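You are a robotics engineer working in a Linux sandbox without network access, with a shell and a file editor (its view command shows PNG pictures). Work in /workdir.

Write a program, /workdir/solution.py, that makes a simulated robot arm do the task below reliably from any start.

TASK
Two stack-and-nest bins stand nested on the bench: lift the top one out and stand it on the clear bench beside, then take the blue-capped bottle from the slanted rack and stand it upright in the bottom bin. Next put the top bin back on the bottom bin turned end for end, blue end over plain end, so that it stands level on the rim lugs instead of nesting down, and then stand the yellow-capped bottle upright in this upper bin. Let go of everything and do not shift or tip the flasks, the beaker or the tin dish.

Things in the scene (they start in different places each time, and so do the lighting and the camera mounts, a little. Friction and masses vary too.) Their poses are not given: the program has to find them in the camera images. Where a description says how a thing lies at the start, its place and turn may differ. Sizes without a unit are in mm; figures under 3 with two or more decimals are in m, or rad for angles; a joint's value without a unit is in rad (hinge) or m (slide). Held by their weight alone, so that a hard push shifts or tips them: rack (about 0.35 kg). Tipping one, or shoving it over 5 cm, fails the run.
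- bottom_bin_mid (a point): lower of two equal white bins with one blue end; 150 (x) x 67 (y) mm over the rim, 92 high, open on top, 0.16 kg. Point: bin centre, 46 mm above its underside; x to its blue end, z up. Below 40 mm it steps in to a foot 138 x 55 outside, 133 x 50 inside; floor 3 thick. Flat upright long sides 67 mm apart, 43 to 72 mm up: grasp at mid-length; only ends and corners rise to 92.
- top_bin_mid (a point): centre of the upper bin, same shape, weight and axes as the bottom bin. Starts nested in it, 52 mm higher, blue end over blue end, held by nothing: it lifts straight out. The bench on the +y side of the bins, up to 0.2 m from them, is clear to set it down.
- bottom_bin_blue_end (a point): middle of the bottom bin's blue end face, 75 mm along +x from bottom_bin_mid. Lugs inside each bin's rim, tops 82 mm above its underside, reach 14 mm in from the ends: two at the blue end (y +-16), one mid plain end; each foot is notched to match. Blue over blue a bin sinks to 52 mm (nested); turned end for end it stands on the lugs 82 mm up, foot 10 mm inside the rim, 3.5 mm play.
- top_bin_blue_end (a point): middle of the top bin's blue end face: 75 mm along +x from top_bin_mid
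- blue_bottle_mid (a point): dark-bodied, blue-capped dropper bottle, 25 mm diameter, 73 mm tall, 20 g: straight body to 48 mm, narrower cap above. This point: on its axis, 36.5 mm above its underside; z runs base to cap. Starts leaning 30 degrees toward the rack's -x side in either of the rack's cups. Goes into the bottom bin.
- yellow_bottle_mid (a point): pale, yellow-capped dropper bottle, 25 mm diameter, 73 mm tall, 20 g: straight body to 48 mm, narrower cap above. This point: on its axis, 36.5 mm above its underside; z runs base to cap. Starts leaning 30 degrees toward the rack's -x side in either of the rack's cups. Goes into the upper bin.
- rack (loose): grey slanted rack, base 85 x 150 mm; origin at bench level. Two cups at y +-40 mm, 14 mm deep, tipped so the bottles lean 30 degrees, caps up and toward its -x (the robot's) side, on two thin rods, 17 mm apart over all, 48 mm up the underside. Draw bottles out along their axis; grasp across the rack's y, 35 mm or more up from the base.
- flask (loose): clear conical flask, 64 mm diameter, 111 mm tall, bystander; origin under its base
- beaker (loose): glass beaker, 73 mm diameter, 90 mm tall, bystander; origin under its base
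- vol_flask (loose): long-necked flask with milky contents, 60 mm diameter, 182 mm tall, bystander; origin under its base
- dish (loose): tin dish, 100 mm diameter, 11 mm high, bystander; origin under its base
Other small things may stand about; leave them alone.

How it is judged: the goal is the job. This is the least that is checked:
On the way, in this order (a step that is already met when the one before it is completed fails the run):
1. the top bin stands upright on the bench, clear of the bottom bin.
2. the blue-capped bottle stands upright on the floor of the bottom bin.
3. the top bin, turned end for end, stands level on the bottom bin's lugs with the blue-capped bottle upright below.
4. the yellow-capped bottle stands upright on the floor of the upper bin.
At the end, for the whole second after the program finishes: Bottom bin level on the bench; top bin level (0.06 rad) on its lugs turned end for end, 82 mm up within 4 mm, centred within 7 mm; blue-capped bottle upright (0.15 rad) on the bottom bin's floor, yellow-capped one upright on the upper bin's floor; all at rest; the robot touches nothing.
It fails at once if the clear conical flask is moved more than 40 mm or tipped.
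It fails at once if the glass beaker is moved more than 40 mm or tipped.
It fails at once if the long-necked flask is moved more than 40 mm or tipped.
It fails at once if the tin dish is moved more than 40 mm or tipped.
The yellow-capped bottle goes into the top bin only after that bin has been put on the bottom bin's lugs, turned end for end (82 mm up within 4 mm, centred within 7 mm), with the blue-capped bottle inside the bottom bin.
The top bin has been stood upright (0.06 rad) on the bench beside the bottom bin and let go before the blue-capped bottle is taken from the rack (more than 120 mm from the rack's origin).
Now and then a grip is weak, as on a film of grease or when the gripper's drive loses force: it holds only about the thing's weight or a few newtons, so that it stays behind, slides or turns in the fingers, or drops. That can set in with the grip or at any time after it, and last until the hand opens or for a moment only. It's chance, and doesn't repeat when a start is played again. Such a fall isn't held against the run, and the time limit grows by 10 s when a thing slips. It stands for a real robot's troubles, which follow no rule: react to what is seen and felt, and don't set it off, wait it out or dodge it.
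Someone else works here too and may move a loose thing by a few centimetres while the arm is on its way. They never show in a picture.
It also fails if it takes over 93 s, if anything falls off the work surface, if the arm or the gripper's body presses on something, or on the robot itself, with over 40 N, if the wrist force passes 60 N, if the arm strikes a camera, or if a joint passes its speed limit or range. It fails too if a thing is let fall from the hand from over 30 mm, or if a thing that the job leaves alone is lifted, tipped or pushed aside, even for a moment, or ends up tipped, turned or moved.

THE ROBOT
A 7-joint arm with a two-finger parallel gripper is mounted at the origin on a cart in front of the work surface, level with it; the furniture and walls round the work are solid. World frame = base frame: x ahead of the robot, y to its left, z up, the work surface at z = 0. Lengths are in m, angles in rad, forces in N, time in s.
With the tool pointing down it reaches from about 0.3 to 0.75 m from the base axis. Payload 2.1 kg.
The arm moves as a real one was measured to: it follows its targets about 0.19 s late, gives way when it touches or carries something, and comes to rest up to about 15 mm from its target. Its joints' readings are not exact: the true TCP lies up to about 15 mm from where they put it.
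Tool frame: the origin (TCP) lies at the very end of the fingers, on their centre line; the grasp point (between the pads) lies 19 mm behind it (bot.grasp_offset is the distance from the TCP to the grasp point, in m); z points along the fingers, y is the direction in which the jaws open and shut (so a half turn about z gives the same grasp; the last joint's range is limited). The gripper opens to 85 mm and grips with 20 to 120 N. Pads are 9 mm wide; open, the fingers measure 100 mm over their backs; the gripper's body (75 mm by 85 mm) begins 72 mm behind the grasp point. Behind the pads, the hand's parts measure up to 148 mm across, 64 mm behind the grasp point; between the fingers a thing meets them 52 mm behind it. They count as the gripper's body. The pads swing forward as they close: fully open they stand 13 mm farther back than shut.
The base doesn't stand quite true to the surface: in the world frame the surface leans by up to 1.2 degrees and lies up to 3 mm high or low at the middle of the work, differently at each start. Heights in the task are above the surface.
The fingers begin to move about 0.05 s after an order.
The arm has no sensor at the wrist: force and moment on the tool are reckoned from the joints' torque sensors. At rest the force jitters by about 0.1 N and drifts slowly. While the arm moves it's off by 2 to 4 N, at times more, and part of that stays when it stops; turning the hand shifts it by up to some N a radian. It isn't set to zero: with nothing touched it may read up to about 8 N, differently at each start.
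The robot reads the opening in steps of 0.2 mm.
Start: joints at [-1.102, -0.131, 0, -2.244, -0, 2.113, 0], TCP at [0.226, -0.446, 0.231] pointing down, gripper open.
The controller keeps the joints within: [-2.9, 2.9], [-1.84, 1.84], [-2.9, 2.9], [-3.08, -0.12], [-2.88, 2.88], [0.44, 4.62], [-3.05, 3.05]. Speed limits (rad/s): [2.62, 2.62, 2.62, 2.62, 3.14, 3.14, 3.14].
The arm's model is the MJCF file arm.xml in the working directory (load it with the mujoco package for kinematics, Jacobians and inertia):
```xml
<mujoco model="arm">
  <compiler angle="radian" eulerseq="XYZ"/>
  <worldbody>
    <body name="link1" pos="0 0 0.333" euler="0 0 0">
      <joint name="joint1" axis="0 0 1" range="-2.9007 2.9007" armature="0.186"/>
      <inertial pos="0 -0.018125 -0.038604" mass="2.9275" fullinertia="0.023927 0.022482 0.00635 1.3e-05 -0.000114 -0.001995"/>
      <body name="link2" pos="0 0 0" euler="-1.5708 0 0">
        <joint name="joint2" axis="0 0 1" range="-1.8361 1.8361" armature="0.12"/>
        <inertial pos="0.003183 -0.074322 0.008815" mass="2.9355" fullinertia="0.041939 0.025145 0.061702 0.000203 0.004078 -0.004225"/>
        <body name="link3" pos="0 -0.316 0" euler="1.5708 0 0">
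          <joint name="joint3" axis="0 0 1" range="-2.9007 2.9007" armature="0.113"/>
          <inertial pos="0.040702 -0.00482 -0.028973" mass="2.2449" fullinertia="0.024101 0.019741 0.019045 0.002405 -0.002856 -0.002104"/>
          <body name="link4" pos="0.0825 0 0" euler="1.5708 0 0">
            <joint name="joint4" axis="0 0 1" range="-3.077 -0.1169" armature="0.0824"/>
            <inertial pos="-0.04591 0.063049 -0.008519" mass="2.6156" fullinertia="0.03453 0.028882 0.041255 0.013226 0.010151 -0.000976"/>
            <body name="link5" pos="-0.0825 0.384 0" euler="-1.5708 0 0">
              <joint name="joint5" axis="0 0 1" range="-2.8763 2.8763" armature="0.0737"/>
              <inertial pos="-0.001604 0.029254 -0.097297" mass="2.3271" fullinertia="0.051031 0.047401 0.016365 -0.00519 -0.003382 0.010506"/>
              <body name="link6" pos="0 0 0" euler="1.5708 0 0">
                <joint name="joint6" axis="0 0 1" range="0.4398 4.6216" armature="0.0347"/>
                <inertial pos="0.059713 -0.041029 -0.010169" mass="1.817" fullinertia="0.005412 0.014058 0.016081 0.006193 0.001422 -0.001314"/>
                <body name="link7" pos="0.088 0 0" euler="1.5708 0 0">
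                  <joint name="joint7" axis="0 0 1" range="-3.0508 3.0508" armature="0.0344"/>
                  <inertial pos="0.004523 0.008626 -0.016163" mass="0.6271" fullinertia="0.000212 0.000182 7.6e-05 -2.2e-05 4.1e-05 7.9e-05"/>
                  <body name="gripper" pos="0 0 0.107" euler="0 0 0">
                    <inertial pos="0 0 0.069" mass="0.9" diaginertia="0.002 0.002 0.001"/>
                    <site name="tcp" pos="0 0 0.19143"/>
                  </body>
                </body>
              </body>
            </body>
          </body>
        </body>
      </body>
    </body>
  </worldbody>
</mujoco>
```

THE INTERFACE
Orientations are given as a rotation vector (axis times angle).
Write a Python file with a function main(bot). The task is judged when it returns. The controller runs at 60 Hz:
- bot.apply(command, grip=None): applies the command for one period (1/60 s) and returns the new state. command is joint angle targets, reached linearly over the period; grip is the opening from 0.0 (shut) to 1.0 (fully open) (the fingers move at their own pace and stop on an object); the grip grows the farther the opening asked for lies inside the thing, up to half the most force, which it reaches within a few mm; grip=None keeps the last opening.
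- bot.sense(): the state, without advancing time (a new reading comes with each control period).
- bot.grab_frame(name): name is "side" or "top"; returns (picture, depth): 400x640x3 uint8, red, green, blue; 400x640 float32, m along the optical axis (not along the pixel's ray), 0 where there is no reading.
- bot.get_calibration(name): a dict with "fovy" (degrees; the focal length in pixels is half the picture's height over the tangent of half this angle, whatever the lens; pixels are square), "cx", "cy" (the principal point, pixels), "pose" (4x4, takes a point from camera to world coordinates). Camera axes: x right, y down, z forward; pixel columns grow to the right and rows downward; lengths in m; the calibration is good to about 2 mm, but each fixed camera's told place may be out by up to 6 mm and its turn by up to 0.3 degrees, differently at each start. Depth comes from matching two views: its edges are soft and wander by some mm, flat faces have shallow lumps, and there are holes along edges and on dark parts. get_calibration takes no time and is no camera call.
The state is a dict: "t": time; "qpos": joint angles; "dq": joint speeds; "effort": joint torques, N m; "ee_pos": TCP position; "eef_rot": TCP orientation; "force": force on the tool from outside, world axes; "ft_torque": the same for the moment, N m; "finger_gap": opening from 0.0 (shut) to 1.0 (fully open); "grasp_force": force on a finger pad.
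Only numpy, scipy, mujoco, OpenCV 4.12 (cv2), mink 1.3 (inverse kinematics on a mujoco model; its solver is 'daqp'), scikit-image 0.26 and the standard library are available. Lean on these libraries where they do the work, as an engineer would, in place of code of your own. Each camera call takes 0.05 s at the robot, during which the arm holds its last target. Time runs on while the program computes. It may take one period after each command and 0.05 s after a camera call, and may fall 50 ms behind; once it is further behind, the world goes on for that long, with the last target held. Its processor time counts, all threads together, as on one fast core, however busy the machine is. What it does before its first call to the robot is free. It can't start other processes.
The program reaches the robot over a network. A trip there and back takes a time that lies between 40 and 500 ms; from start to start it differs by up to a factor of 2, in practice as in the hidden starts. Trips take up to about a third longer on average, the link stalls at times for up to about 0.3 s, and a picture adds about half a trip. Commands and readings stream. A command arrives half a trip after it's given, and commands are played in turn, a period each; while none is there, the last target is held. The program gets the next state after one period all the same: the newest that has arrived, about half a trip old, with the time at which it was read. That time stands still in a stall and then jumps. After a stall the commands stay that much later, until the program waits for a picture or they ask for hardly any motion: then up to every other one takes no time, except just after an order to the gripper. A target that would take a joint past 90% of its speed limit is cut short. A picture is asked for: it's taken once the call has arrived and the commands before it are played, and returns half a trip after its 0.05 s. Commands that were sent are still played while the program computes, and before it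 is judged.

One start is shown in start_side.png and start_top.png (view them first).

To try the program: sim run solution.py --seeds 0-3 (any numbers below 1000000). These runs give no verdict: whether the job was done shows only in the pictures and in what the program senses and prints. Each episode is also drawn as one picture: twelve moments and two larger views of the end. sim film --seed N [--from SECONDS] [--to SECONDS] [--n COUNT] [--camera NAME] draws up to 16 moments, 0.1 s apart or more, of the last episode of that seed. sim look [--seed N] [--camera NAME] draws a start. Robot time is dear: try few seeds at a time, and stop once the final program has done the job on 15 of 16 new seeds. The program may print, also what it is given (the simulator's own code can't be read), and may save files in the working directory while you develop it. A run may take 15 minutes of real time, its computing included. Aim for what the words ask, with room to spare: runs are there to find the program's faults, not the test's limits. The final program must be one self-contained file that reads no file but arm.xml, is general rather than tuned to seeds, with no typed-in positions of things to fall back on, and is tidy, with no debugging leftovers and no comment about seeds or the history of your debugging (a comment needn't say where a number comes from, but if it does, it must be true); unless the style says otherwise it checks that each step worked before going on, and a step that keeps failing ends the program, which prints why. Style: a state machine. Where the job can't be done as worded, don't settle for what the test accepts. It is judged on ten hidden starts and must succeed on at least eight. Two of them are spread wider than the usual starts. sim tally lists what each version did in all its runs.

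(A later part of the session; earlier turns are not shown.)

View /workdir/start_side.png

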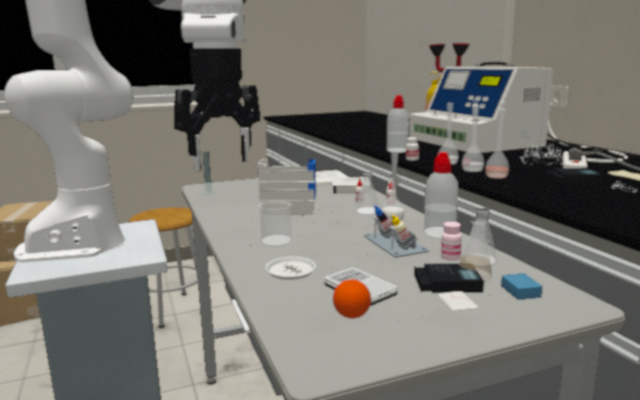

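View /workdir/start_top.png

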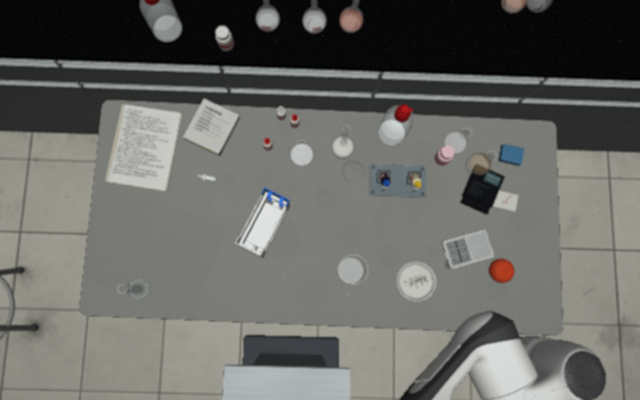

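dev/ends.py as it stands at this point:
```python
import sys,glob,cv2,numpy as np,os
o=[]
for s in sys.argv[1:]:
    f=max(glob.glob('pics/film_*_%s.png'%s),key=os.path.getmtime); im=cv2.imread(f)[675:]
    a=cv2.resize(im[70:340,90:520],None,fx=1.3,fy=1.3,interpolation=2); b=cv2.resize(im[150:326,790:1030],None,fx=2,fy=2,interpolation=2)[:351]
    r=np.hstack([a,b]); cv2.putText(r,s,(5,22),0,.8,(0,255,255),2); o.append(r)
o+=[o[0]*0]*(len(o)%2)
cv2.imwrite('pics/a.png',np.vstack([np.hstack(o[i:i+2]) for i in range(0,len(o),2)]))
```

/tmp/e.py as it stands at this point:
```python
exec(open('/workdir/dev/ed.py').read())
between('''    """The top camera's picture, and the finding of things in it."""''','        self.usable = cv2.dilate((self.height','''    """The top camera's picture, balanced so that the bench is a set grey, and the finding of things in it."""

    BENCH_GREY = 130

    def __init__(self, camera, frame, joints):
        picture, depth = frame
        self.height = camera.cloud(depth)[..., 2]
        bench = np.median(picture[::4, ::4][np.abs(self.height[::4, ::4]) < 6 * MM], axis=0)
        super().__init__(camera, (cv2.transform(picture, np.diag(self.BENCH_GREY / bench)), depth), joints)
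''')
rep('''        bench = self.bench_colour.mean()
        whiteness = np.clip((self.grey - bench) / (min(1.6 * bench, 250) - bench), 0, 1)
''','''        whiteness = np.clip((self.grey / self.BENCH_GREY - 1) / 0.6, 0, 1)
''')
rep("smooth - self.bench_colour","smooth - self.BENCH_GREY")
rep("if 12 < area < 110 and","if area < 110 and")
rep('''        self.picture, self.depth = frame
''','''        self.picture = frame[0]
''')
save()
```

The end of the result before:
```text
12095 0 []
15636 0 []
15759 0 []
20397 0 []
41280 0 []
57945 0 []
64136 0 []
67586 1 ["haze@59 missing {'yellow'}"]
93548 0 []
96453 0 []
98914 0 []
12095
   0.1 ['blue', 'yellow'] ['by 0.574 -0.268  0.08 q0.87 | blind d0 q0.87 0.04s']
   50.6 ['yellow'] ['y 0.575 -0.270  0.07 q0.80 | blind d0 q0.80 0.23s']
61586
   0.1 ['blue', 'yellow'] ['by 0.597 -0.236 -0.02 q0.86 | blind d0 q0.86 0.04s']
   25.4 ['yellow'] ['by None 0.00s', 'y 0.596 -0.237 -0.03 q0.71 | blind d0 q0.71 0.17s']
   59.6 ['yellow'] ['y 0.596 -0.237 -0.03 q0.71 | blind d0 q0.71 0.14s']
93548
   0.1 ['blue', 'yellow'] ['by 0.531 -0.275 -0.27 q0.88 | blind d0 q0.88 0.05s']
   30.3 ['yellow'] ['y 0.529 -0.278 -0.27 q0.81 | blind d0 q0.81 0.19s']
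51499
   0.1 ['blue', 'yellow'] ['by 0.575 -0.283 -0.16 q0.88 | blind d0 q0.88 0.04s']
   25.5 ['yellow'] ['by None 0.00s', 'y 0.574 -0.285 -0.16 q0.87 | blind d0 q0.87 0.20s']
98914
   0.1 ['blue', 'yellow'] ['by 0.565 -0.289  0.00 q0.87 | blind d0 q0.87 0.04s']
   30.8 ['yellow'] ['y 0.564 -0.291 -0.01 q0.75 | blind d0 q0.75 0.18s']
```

```bash
cd /workdir && sed -n '1,24p' solution.py; sed -n '/^class HandEye/,/^class Servo/p' solution.py; sed -n '/    def settle/,/^class State/p' solution.py; python -m pyflakes solution.py; awk 'length>120{print FILENAME": "FNR}' solution.py; python - <<'EOF'
import re,ast
s=open('/workdir/solution.py').read()
names=set(re.findall(r'def (\w+)',s))|set(re.findall(r'^\s*([A-Z_]{3,})\b.*=',s,re.M))|set(re.findall(r'self\.(\w+)',s))
print('used once:',[n for n in names if len(re.findall(r'\b'+n+r'\b',s))<2])
EOF
```

```bash
cd /workdir && sim run solution.py --seeds 105 | grep -v "s  [A-Z_]*$"
```

```text
"""Unstack two bins, load a bottle into each and restack them turned end for end.

Poses are 4x4 matrices in the bench frame: the top camera's told frame, levelled so
that the bench is z = 0. Things are found by fitting rendered models to the top
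picture. Joint offsets and camera errors are estimated on the way from sightings of
the hand. The job is a state machine (class Job) that returns to SURVEY after every
step, to check the result and choose the next step from what is seen.
"""
import itertools
from collections import Counter, deque, namedtuple
from enum import Enum, auto

import cv2
import mink
import mujoco
import numpy as np
from numpy.linalg import inv, norm
from scipy.interpolate import CubicSpline
from scipy.optimize import approx_fprime, least_squares
from scipy.spatial.transform import Rotation

cv2.setNumThreads(1)

MM = 1e-3
class HandEye:
    """Joint offsets and camera errors, fitted to all the evidence gathered so far."""

    USUAL = np.r_[-0.002, 0.005, 0.006, -0.005, 0.016, -0.012, np.zeros(13)]  # this arm's mean joint offsets
    SPREAD = np.r_[np.full(6, 0.005), 0.01, np.full(12, 0.0035)]

    def __init__(self, kinematics, top, side):
        self.kinematics, self.top, self.side = kinematics, top, side
        self.evidence = []
        self.x = np.zeros(len(self.SPREAD))
        self.adopt(self.x)

    def adopt(self, x):
        errors = self.USUAL + x * self.SPREAD
        self.offsets = errors[:7]
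        self.base = self.top.pose @ inv(self.top.told @ pose(errors[7:10], errors[10:13]))
        self.side.pose = self.base @ self.side.told @ pose(errors[13:16], errors[16:19])

    def hand(self, q):
        return self.base @ self.kinematics.forward(q + self.offsets)

    def joints(self, T, near=None):
        q = self.kinematics.inverse(inv(self.base) @ T, None if near is None else near + self.offsets)
        return None if q is None else q - self.offsets

    def add_sighting(self, camera, point, shift, q=None):
        """A point of the bench frame, or of the hand at joints q, was seen `shift` pixels off."""
        def pixel():
            return camera.project(point if q is None else transform(self.hand(q), point))

        if shift is not None:
            seen = pixel() + shift.pixels
            self.evidence.append(lambda: (pixel() - seen) / shift.noise)

    def add_carry(self, q_grasp, before, q_release, after):
        """A bin was carried from one seen pose to another: it was left square and
        centred between the jaws, and as far along them as it was taken."""
        def mismatch():
            taken, left = inv(self.hand(q_grasp)) @ before, inv(self.hand(q_release)) @ after
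            return np.array([(left[0, 3] - taken[0, 3]) / (0.7 * MM), left[1, 3] / (0.4 * MM), left[1, 0] / 0.005])

        if np.abs(mismatch()).max() < 15:
            self.evidence.append(mismatch)

    def solve(self):
        def residual(x):
            self.adopt(x)
            return np.concatenate([x] + [term() for term in self.evidence])

        self.x = least_squares(residual, self.x, loss="soft_l1", f_scale=2.0, ftol=1e-3, max_nfev=6).x
        self.adopt(self.x)


class Servo:
    def settle(self, tolerance=np.inf, patience=1.0):
        """Wait until the hand is at rest and, patience allowing, within tolerance of its aim.
        Errors along the fingers count less."""
        quiet = 0
        for i in range(2 * RATE):
            self.tick(self.goal)
            near = i > patience * RATE or norm(transform(inv(self.aim), self.hand[:3, 3]) * (1, 1, 0.3)) < tolerance
            still = np.abs(self.state["dq"]).max() < 0.04 and norm(self.servo.tool_speed) < 0.006
            quiet = quiet + 1 if near and still and not self.servo.stale > 2 else 0
            if quiet >= 4 and i > self.servo.DELAY_TICKS:
                break

    def joints(self, T, near=None):
        q = self.eye.joints(T, near)
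        if q is None:
            raise Setback("the hand cannot reach there")
        return q

    def straight(self, T):
        """Joint knots along the straight line from the aim to T."""
        knots, first = [self.goal], self.aim
        turn = Rotation.from_matrix(T[:3, :3] @ first[:3, :3].T).as_rotvec()
        for s in np.linspace(0, 1, 7)[1:]:
            between = pose(rotvec=s * turn) @ first
            between[:3, 3] = (1 - s) * first[:3, 3] + s * T[:3, 3]
            knots.append(self.joints(between, knots[-1]))
        return knots

    def force_against(self, direction, since):
        return (since - self.state["force"]) @ direction

    def follow(self, knots, speed, guard=None):
        """Pass through the knots with minimum jerk. False if the guard stopped the move."""
        spacing = np.linspace(0, 1, len(knots))
        path = CubicSpline(spacing, knots)
        length = norm(np.diff([self.eye.hand(q)[:3, 3] for q in knots], axis=0), axis=1).sum()
        seconds = max(1.875 * length / speed, 1.875 * (np.abs(path(spacing, 1)) / self.TOP_SPEEDS).max(),
                      0.3 + 1.5 * np.sqrt(length))
        for u in np.linspace(0, 1, int(seconds * RATE) + 1)[1:]:
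            self.tick(path(u ** 3 * (10 - 15 * u + 6 * u * u)))
            if guard and guard():
                self.yield_to_contact()
                return False
        return True

    def yield_to_contact(self):
        """Stop pressing: aim at where the arm is."""
        self.servo.restart()
        self.wait(0.25, correct=False)

    def line(self, T, speed=0.3):
        self.follow(self.straight(T), speed)

    def probe(self, T, speed=0.14):
        """A straight move that stops when the hand meets something. True if it got there."""
        direction, free = T[:3, 3] - self.aim[:3, 3], self.state["force"]
        direction /= norm(direction) + 1e-9
        return self.follow(self.straight(T), speed, lambda: self.force_against(direction, free) > self.BUMP_FORCE)

    def touch_down(self, depth):
        """Creep down, by at most `depth`, until what is held stands on something."""
        path = CubicSpline(np.linspace(0, depth, 7), self.straight(up(-depth) @ self.aim))
        down, resting = np.array([0, 0, -1.0]), self.state["force"]
        recent = deque([resting], RATE // 2)
        steps = np.minimum(np.arange(1, 10 * RATE) / 6, 1) * self.TOUCH_SPEED / RATE
        creep = np.cumsum(steps)
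        for s in np.r_[creep[creep < depth], np.full(RATE // 2, depth)]:
            self.tick(path(s))
            recent.append(self.state["force"])
            halted = self.servo.tool_speed @ down < 0.4 * self.TOUCH_SPEED
            if (halted and s > 6 * MM and self.force_against(down, recent[0]) > self.TOUCH_FORCE
                    or self.force_against(down, resting) > self.BUMP_FORCE):
                self.yield_to_contact()
                return

    def travel(self, T, lowest=CLEAR, speed=0.7):
        """A free move to T, arched so that the TCP is no lower than `lowest` half way."""
        start, end, q = self.aim[:3, 3], T[:3, 3], self.joints(T)
        arch = max(0, lowest - (start[2] + end[2]) / 2) * min(1, norm(end - start) / 0.15)
        knots = []
        for s in np.linspace(0, 1, 7):
            near = (1 - s) * self.goal + s * q
            between = self.eye.hand(near)
            between[:3, 3] = (1 - s) * start + s * end + (0, 0, 4 * s * (1 - s) * arch)
            knot = self.eye.joints(between, near)
            knots.append(near if knot is None else knot)
        self.follow(knots, speed)

    def move_fingers(self, opening, speed=0.1):
        """Ramp the opening asked for and wait for the fingers to stop."""
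        self.gripping = False
        start = self.gap
        for self.opening in np.linspace(start, opening, 2 + int(abs(opening - start) / speed * RATE)):
            self.tick(self.goal, correct=False)
        gaps = deque(maxlen=10)
        for _ in range(RATE):
            self.tick(self.goal, correct=False)
            gaps.append((self.state["t"], self.gap))
            span, change = np.ptp(gaps, axis=0)
            if span > 0.13 and change < 0.5 * MM:
                break

    def grip(self, width):
        self.move_fingers(width - 12 * MM)
        if abs(self.gap + self.PAD_GIVE - width) > 3 * MM:
            raise Setback(f"the fingers closed to {self.gap / MM:.0f} mm instead of {width / MM:.0f} mm")
        self.opening, self.gripping = 0.0, True


# ---------------------------------------------------------------- the job

class State(Enum):
used once: ['main']
```

```text
seed 105: ran (59.64 s, 1.52 s of it while the program computed)
  peaks (forces smoothed over 0.04 s; joint_speed as a share of its limit): {'wrist_N': 6.07, 'joint_speed': 0.63}
  printed:
    Done: both bottles stand in the restacked bins.
seed 105 drawn, picture: /workdir/pics/film_55_105.png
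1 run
```

```bash
cd /workdir && cat > /tmp/e.py <<'EOF'
exec(open('/workdir/dev/ed.py').read())
rep('''that returns to SURVEY after every
step, to check the result and choose the next step from what is seen.''','''that returns to SURVEY whenever it
has put something down, to check the result and choose the next step from what is seen.''')
save()
EOF
python /tmp/e.py; md5sum solution.py; for r in 200-203 204-207; do sim run solution.py --seeds $r > out_$r.txt 2>&1; grep -v -e "s  [A-Z_]*$" -e printed -e drawn out_$r.txt; grep -c STOW out_$r.txt; done; python dev/ends.py 200 201 202 203 204 205 206 207
```

View /workdir/pics/a.png

```text
f03f9d36fe59df7020958f47713bea14  solution.py
seed 200: ran (69.2 s, 1.86 s of it while the program computed)
  peaks (forces smoothed over 0.04 s; joint_speed as a share of its limit): {'wrist_N': 6.75, 'joint_speed': 0.64}
     48.0 s  setback: the stack looks wrong, or the arm hides it
    Done: both bottles stand in the restacked bins.
seed 201: ran (60.79 s, 1.4 s of it while the program computed)
  peaks (forces smoothed over 0.04 s; joint_speed as a share of its limit): {'wrist_N': 7.22, 'joint_speed': 0.66}
    Done: both bottles stand in the restacked bins.
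seed 202: ran (58.16 s, 1.44 s of it while the program computed)
  peaks (forces smoothed over 0.04 s; joint_speed as a share of its limit): {'wrist_N': 9.93, 'joint_speed': 0.65}
    Done: both bottles stand in the restacked bins.
seed 203: ran (57.14 s, 1.47 s of it while the program computed)
  peaks (forces smoothed over 0.04 s; joint_speed as a share of its limit): {'wrist_N': 7.81, 'joint_speed': 0.63}
    Done: both bottles stand in the restacked bins.
4 run
8
seed 204: ran (56.13 s, 1.39 s of it while the program computed)
  peaks (forces smoothed over 0.04 s; joint_speed as a share of its limit): {'wrist_N': 6.33, 'joint_speed': 0.64}
    Done: both bottles stand in the restacked bins.
seed 205: ran (58.92 s, 1.52 s of it while the program computed)
  peaks (forces smoothed over 0.04 s; joint_speed as a share of its limit): {'wrist_N': 7.3, 'joint_speed': 0.68}
    Done: both bottles stand in the restacked bins.
seed 206: ran (57.7 s, 1.47 s of it while the program computed)
  peaks (forces smoothed over 0.04 s; joint_speed as a share of its limit): {'wrist_N': 7.22, 'joint_speed': 0.69}
    Done: both bottles stand in the restacked bins.
seed 207: ran (57.35 s, 1.53 s of it while the program computed)
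  peaks (forces smoothed over 0.04 s; joint_speed as a share of its limit): {'wrist_N': 8.22, 'joint_speed': 0.65}
    Done: both bottles stand in the restacked bins.
4 run
8
```

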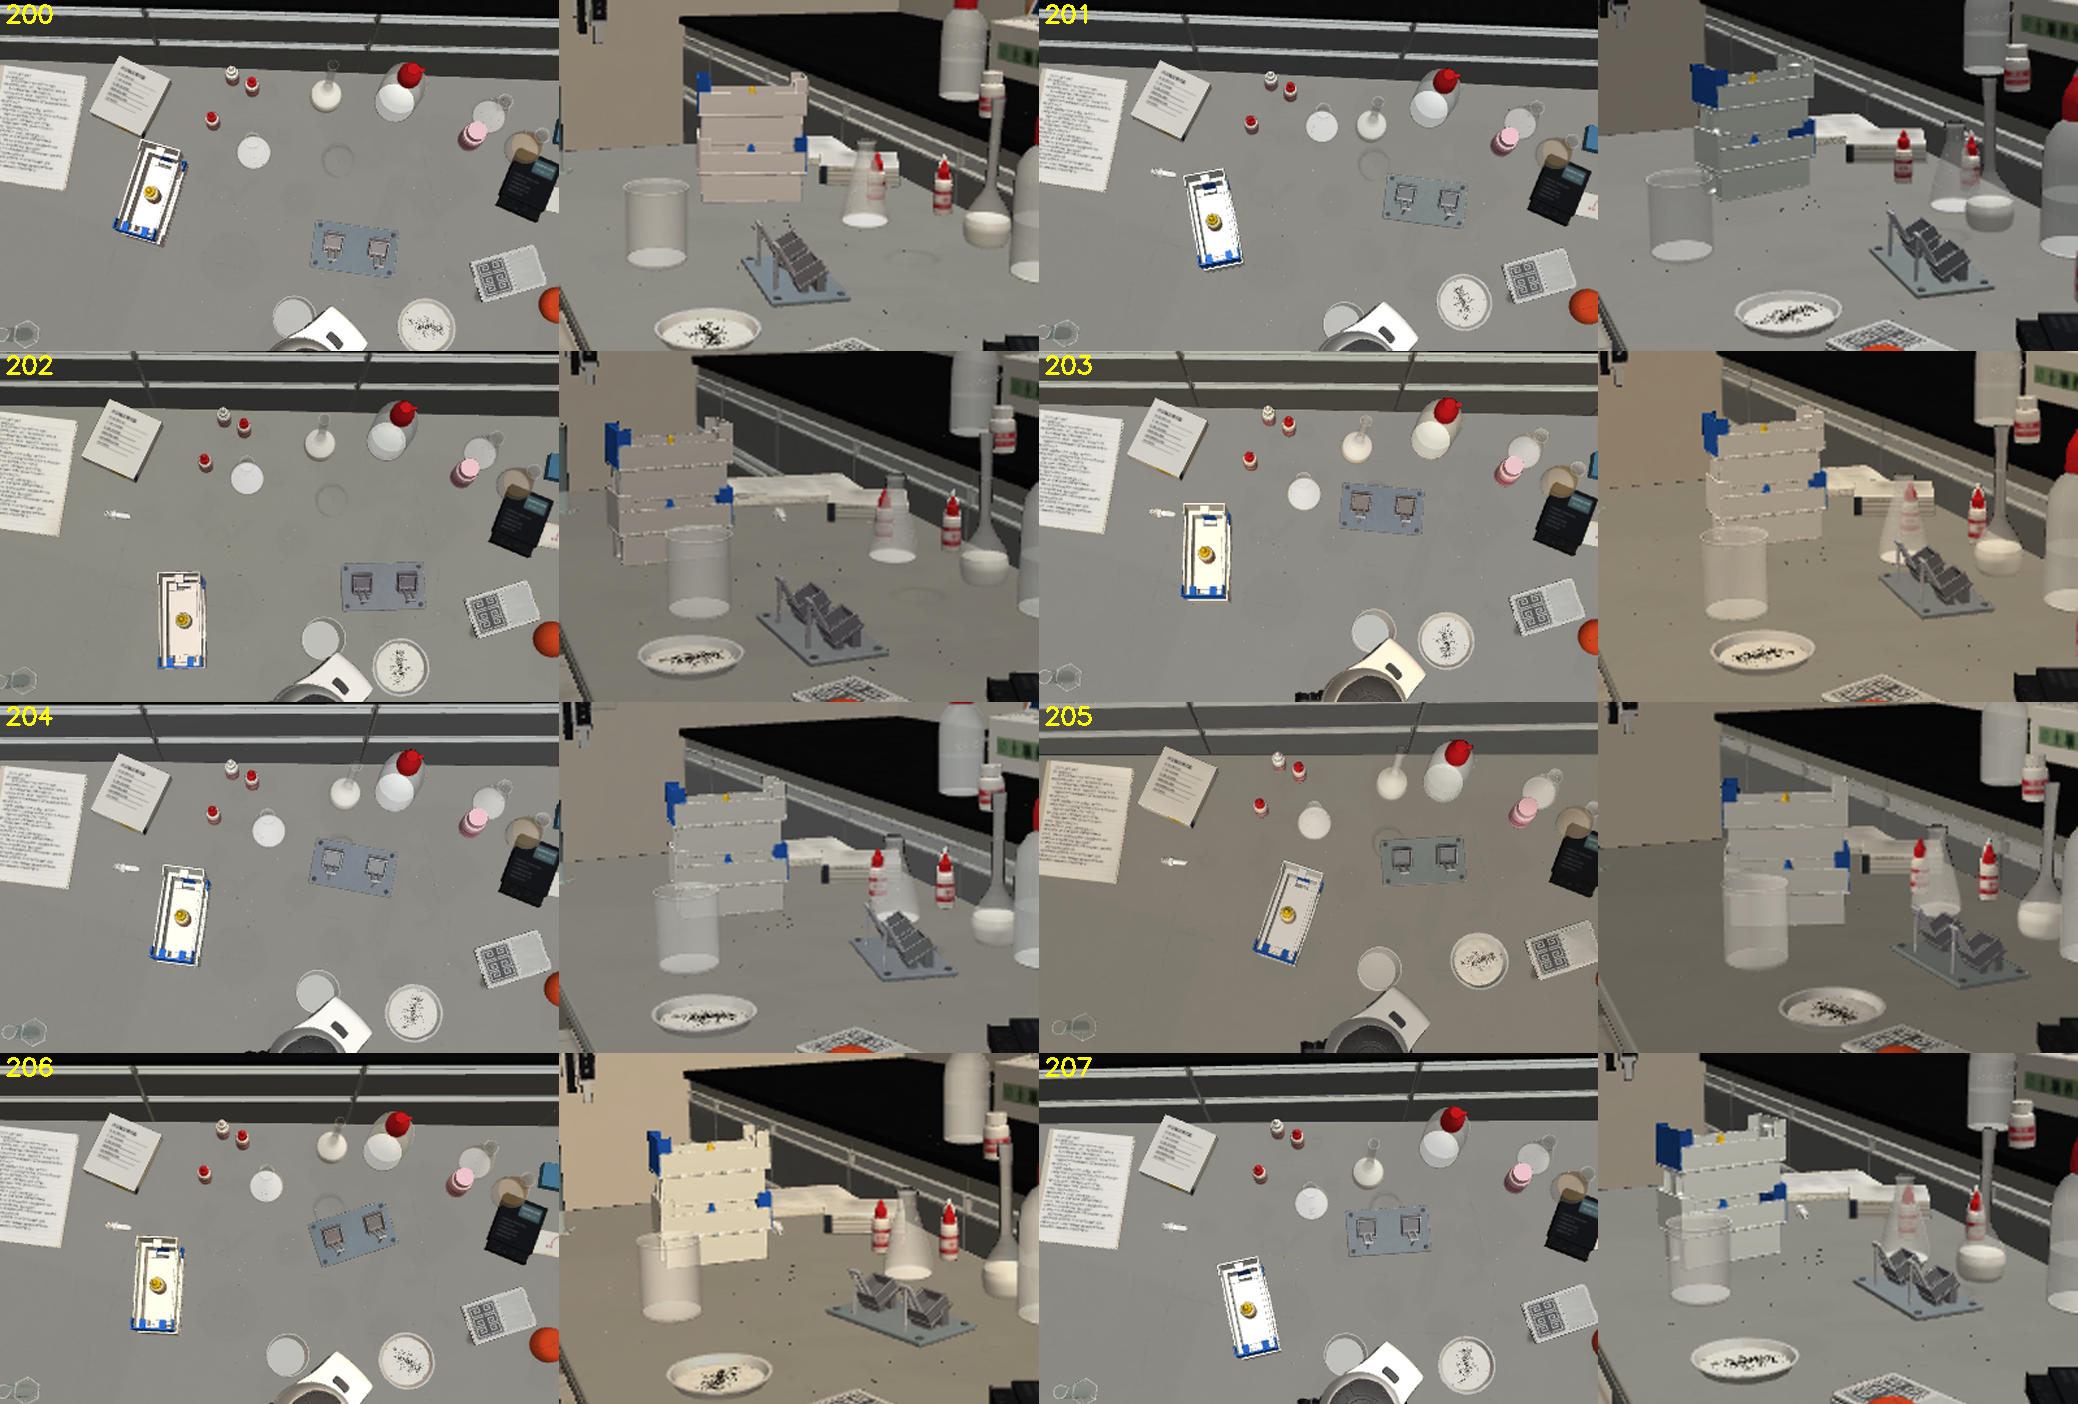

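```bash
cd /workdir && for r in 208-211 212-215; do sim run solution.py --seeds $r > out_$r.txt 2>&1; grep -v -e "s  [A-Z_]*$" -e printed -e drawn out_$r.txt; grep -c STOW out_$r.txt; done; python dev/ends.py 208 209 210 211 212 213 214 215; sim tally; md5sum solution.py
```

View /workdir/pics/a.png

```text
seed 208: ran (64.66 s, 1.86 s of it while the program computed)
  peaks (forces smoothed over 0.04 s; joint_speed as a share of its limit): {'wrist_N': 6.39, 'joint_speed': 0.67}
     44.2 s  setback: the stack looks wrong, or the arm hides it
    Done: both bottles stand in the restacked bins.
seed 209: ran (57.34 s, 1.63 s of it while the program computed)
  peaks (forces smoothed over 0.04 s; joint_speed as a share of its limit): {'wrist_N': 6.25, 'joint_speed': 0.67}
    Done: both bottles stand in the restacked bins.
seed 210: ran (59.58 s, 1.42 s of it while the program computed)
  peaks (forces smoothed over 0.04 s; joint_speed as a share of its limit): {'wrist_N': 7.4, 'joint_speed': 0.69}
    Done: both bottles stand in the restacked bins.
seed 211: ran (64.23 s, 1.7 s of it while the program computed)
  peaks (forces smoothed over 0.04 s; joint_speed as a share of its limit): {'wrist_N': 7.23, 'joint_speed': 0.66}
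    Done: both bottles stand in the restacked bins.
4 run
9
seed 212: ran (64.31 s, 1.57 s of it while the program computed)
  peaks (forces smoothed over 0.04 s; joint_speed as a share of its limit): {'wrist_N': 6.73, 'joint_speed': 0.66}
    Done: both bottles stand in the restacked bins.
seed 213: ran (64.24 s, 1.93 s of it while the program computed)
  peaks (forces smoothed over 0.04 s; joint_speed as a share of its limit): {'wrist_N': 7.59, 'joint_speed': 0.69}
     43.7 s  setback: the stack looks wrong, or the arm hides it
    Done: both bottles stand in the restacked bins.
seed 214: ran (61.18 s, 1.63 s of it while the program computed)
  peaks (forces smoothed over 0.04 s; joint_speed as a share of its limit): {'wrist_N': 7.56, 'joint_speed': 0.66}
    Done: both bottles stand in the restacked bins.
seed 215: stopped at 93.01 s: out of time (93.01 s, 2.24 s of it while the program computed)
  peaks (forces smoothed over 0.04 s; joint_speed as a share of its limit): {'wrist_N': 6.93, 'joint_speed': 0.65}
     39.4 s  setback: the lower bin has been moved
     55.6 s  setback: the lower bin has been moved
     71.8 s  setback: the lower bin has been moved
     88.9 s  setback: the lower bin has been moved
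4 run
8
version 1, dev/cap.py: 6 runs, on seeds 0-5; peak wrist force 0 N, highest fall 0 mm, largest shift of a thing to be left alone 0 mm
version 2, dev/e1.py: 1 runs, on seeds 1; peak wrist force 5 N, highest fall 0 mm, largest shift of a thing to be left alone 0 mm
version 3, dev/rec.py: 15 runs, on seeds 0-11,105; peak wrist force 27 N, highest fall 0 mm, largest shift of a thing to be left alone 20 mm
version 4, dev/inj.py: 4 runs, on seeds 7-9,11; peak wrist force 13 N, highest fall 148 mm, largest shift of a thing to be left alone 72 mm
version 5, dev/inj.py: 14 runs, on seeds 7-9,11; peak wrist force 31 N, highest fall 172 mm, largest shift of a thing to be left alone 4 mm
version 6, dev/inj3.py: 2 runs, on seeds 12-13; peak wrist force 8 N, highest fall 0 mm, largest shift of a thing to be left alone 2 mm
version 7, solution.py: 12 runs, on seeds 100-111; peak wrist force 9 N, highest fall 0 mm, largest shift of a thing to be left alone 6 mm
version 8, solution.py: 1 runs, on seeds 105; peak wrist force 6 N, highest fall 0 mm, largest shift of a thing to be left alone 4 mm
version 9, solution.py as it stands: 16 runs, on seeds 200-215; peak wrist force 10 N, highest fall 0 mm, largest shift of a thing to be left alone 4 mm
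f03f9d36fe59df7020958f47713bea14  solution.py
```

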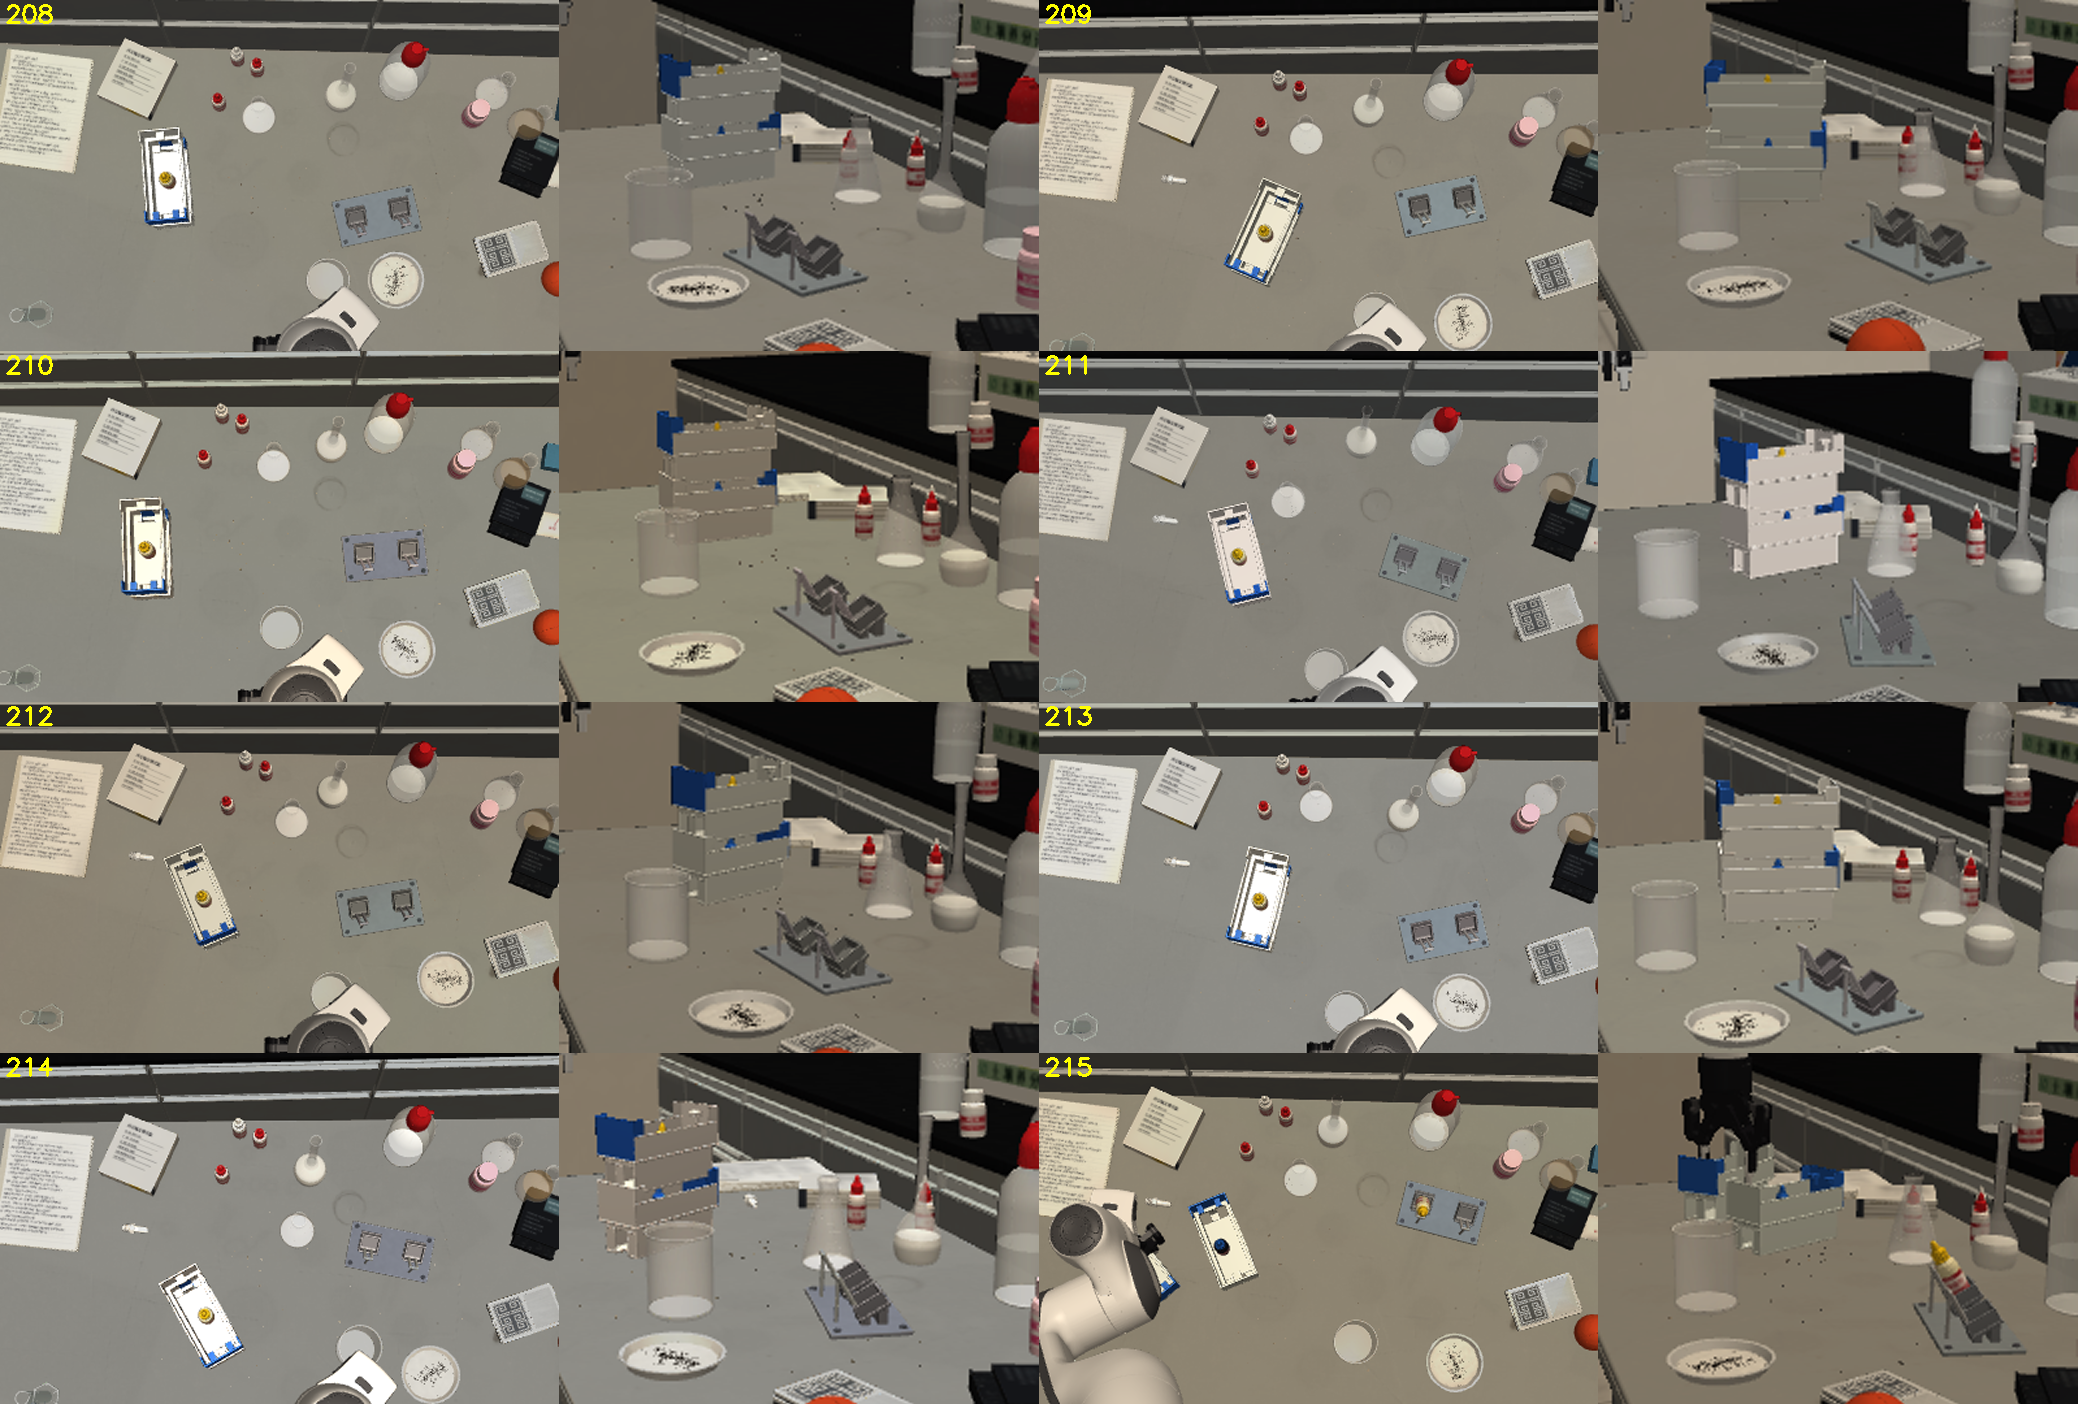

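```bash
cd /workdir && sim film --seed 215 --from 31 --to 88 --n 8 --camera top; sim film --seed 215 --from 31.5 --to 39.3 --n 2 --camera side; sed -n '/^seed 215/,$p' out_212-215.txt | head -30; grep -n -B1 -A1 STOW out_208-211.txt | sed -n '/seed 211/,$p' | head; python - <<'EOF'
exec(open('dev/rp.py').read())
def ratio(v,sol):
    w=v.camera.window(sol,4); c=v.camera.render(sol,w,COLOUR_PAINTS['blue']).sum(-1); a=np.pad(v.amount('blue'),8)[w[0].start:w[0].stop+16,w[1].start:w[1].stop+16].astype(np.float32)
    return cv2.matchTemplate(a,c,cv2.TM_CCORR).max()/(c**2).sum()
for tag in '12095 15636 15759 20397 41280 57945 64136 67586 93548 96453 98914 61586 35901 90337'.split():
  R=load(tag); F=R['fr']; j=Job(B(R),Kinematics()); j.read_bins(); j.read_bottles(); j.tie_cameras(); sol=placed(BIN,j.lower_bin); last=None; out=None
  for n,s,f in F:
    H=j.eye.hand(s['qpos'])
    if n=='side' and H[0,3]<.35: last=View(j.side,f,s['qpos'])
    if n=='side' and 60<s['finger_gap']*85<67 and s['grasp_force']>20 and H[2,3]>.15 and s['t']>25 and out is None:
        v=View(j.side,f,s['qpos']); a,b=last.colour_shift(sol,'blue'),v.colour_shift(sol,'blue')
        out=(round(heading(j.lower_bin),2),round(float(ratio(last,sol)),2),round(float(ratio(v,sol)),2),a and b and round(float(norm(a.pixels-b.pixels)),2))
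  print(tag,out)
EOF
```

```text
picture: /workdir/pics/part_8_215.png
picture: /workdir/pics/part_9_215.png
seed 215: stopped at 93.01 s: out of time (93.01 s, 2.24 s of it while the program computed)
  peaks (forces smoothed over 0.04 s; joint_speed as a share of its limit): {'wrist_N': 6.93, 'joint_speed': 0.65}
  printed:
      0.2 s  SURVEY
      2.2 s  GRASP_BIN
      7.2 s  PARK_BIN
     14.6 s  SURVEY
     18.2 s  GRASP_BOTTLE
     22.5 s  STOW_BOTTLE
     29.7 s  SURVEY
     31.9 s  GRASP_BIN
     38.0 s  STACK_BIN
     39.4 s  setback: the lower bin has been moved
     39.4 s  RECOVER
     40.2 s  PARK_BIN
     45.7 s  SURVEY
     48.2 s  GRASP_BIN
     54.3 s  STACK_BIN
     55.6 s  setback: the lower bin has been moved
     55.6 s  RECOVER
     56.4 s  PARK_BIN
     62.0 s  SURVEY
     64.2 s  GRASP_BIN
     70.4 s  STACK_BIN
     71.8 s  setback: the lower bin has been moved
     71.8 s  RECOVER
     72.6 s  PARK_BIN
     78.4 s  SURVEY
     80.9 s  GRASP_BIN
     87.2 s  STACK_BIN
12095 (np.float64(0.48), 0.87, 0.87, 0.05)
15636 (np.float64(-0.22), 0.81, 0.8, 0.0)
15759 (np.float64(-0.03), 0.88, 0.89, 0.16)
20397 (np.float64(0.15), 0.71, 0.71, 0.01)
41280 (np.float64(-0.12), 0.84, 0.84, 0.0)
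57945 (np.float64(-0.07), 0.87, 0.87, 0.0)
64136 (np.float64(-0.56), 0.66, 0.64, 0.01)
67586 (np.float64(-0.34), 0.51, 0.47, 0.01)
93548 (np.float64(0.47), 0.76, 0.76, 0.09)
96453 None
98914 (np.float64(0.21), 0.85, 0.85, 0.0)
61586 (np.float64(-0.37), 0.87, 0.86, 0.01)
35901 (np.float64(0.1), 0.25, 0.49, None)
90337 (np.float64(-0.52), 0.78, 0.77, 0.01)
```

View /workdir/pics/part_8_215.png

View /workdir/pics/part_9_215.png

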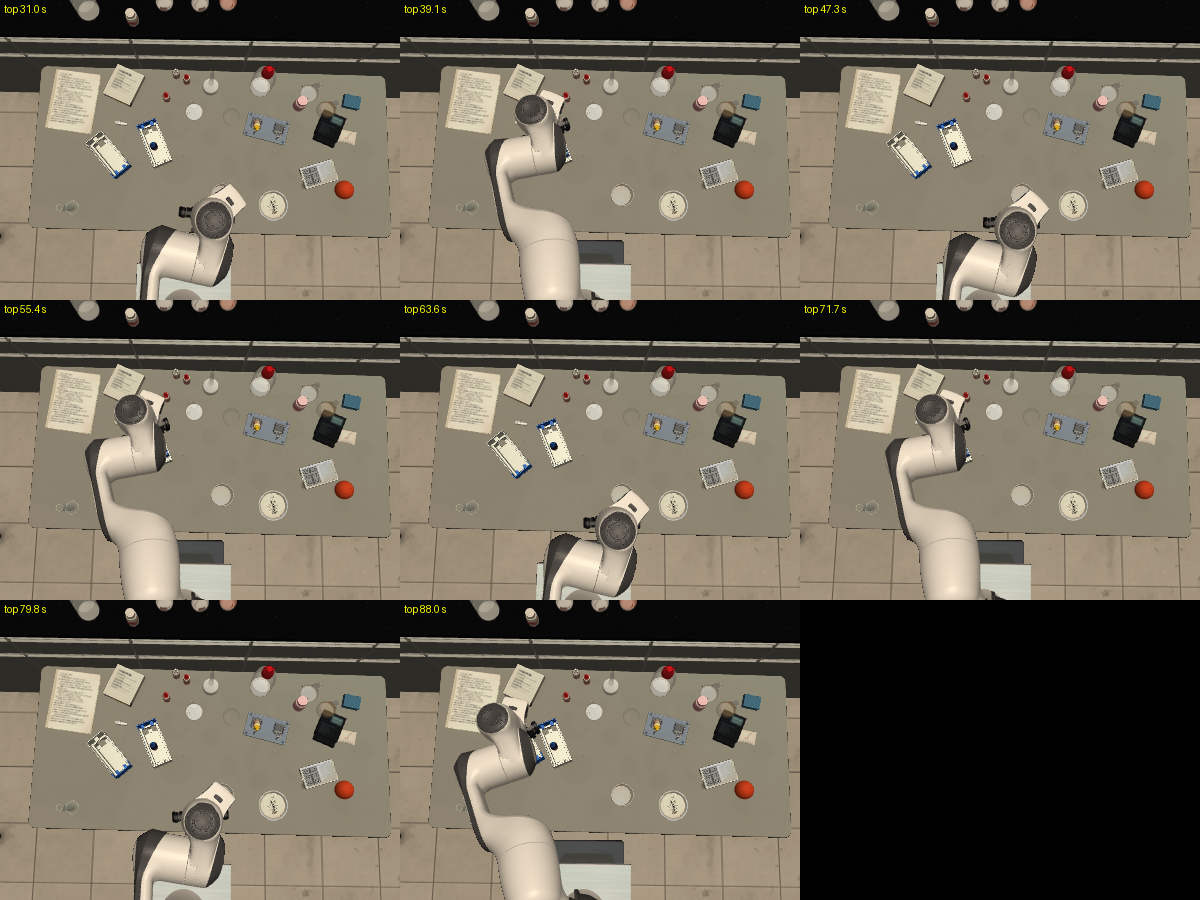

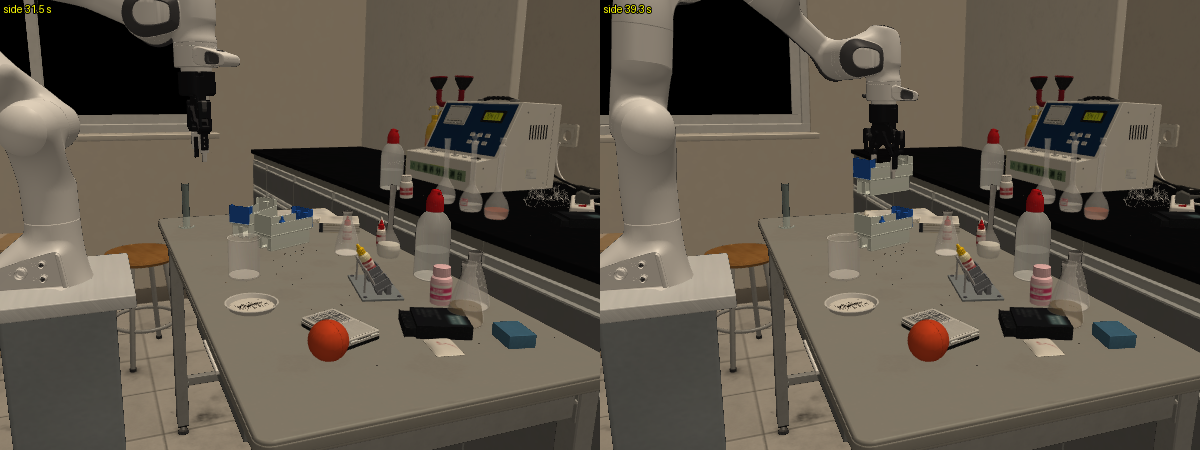

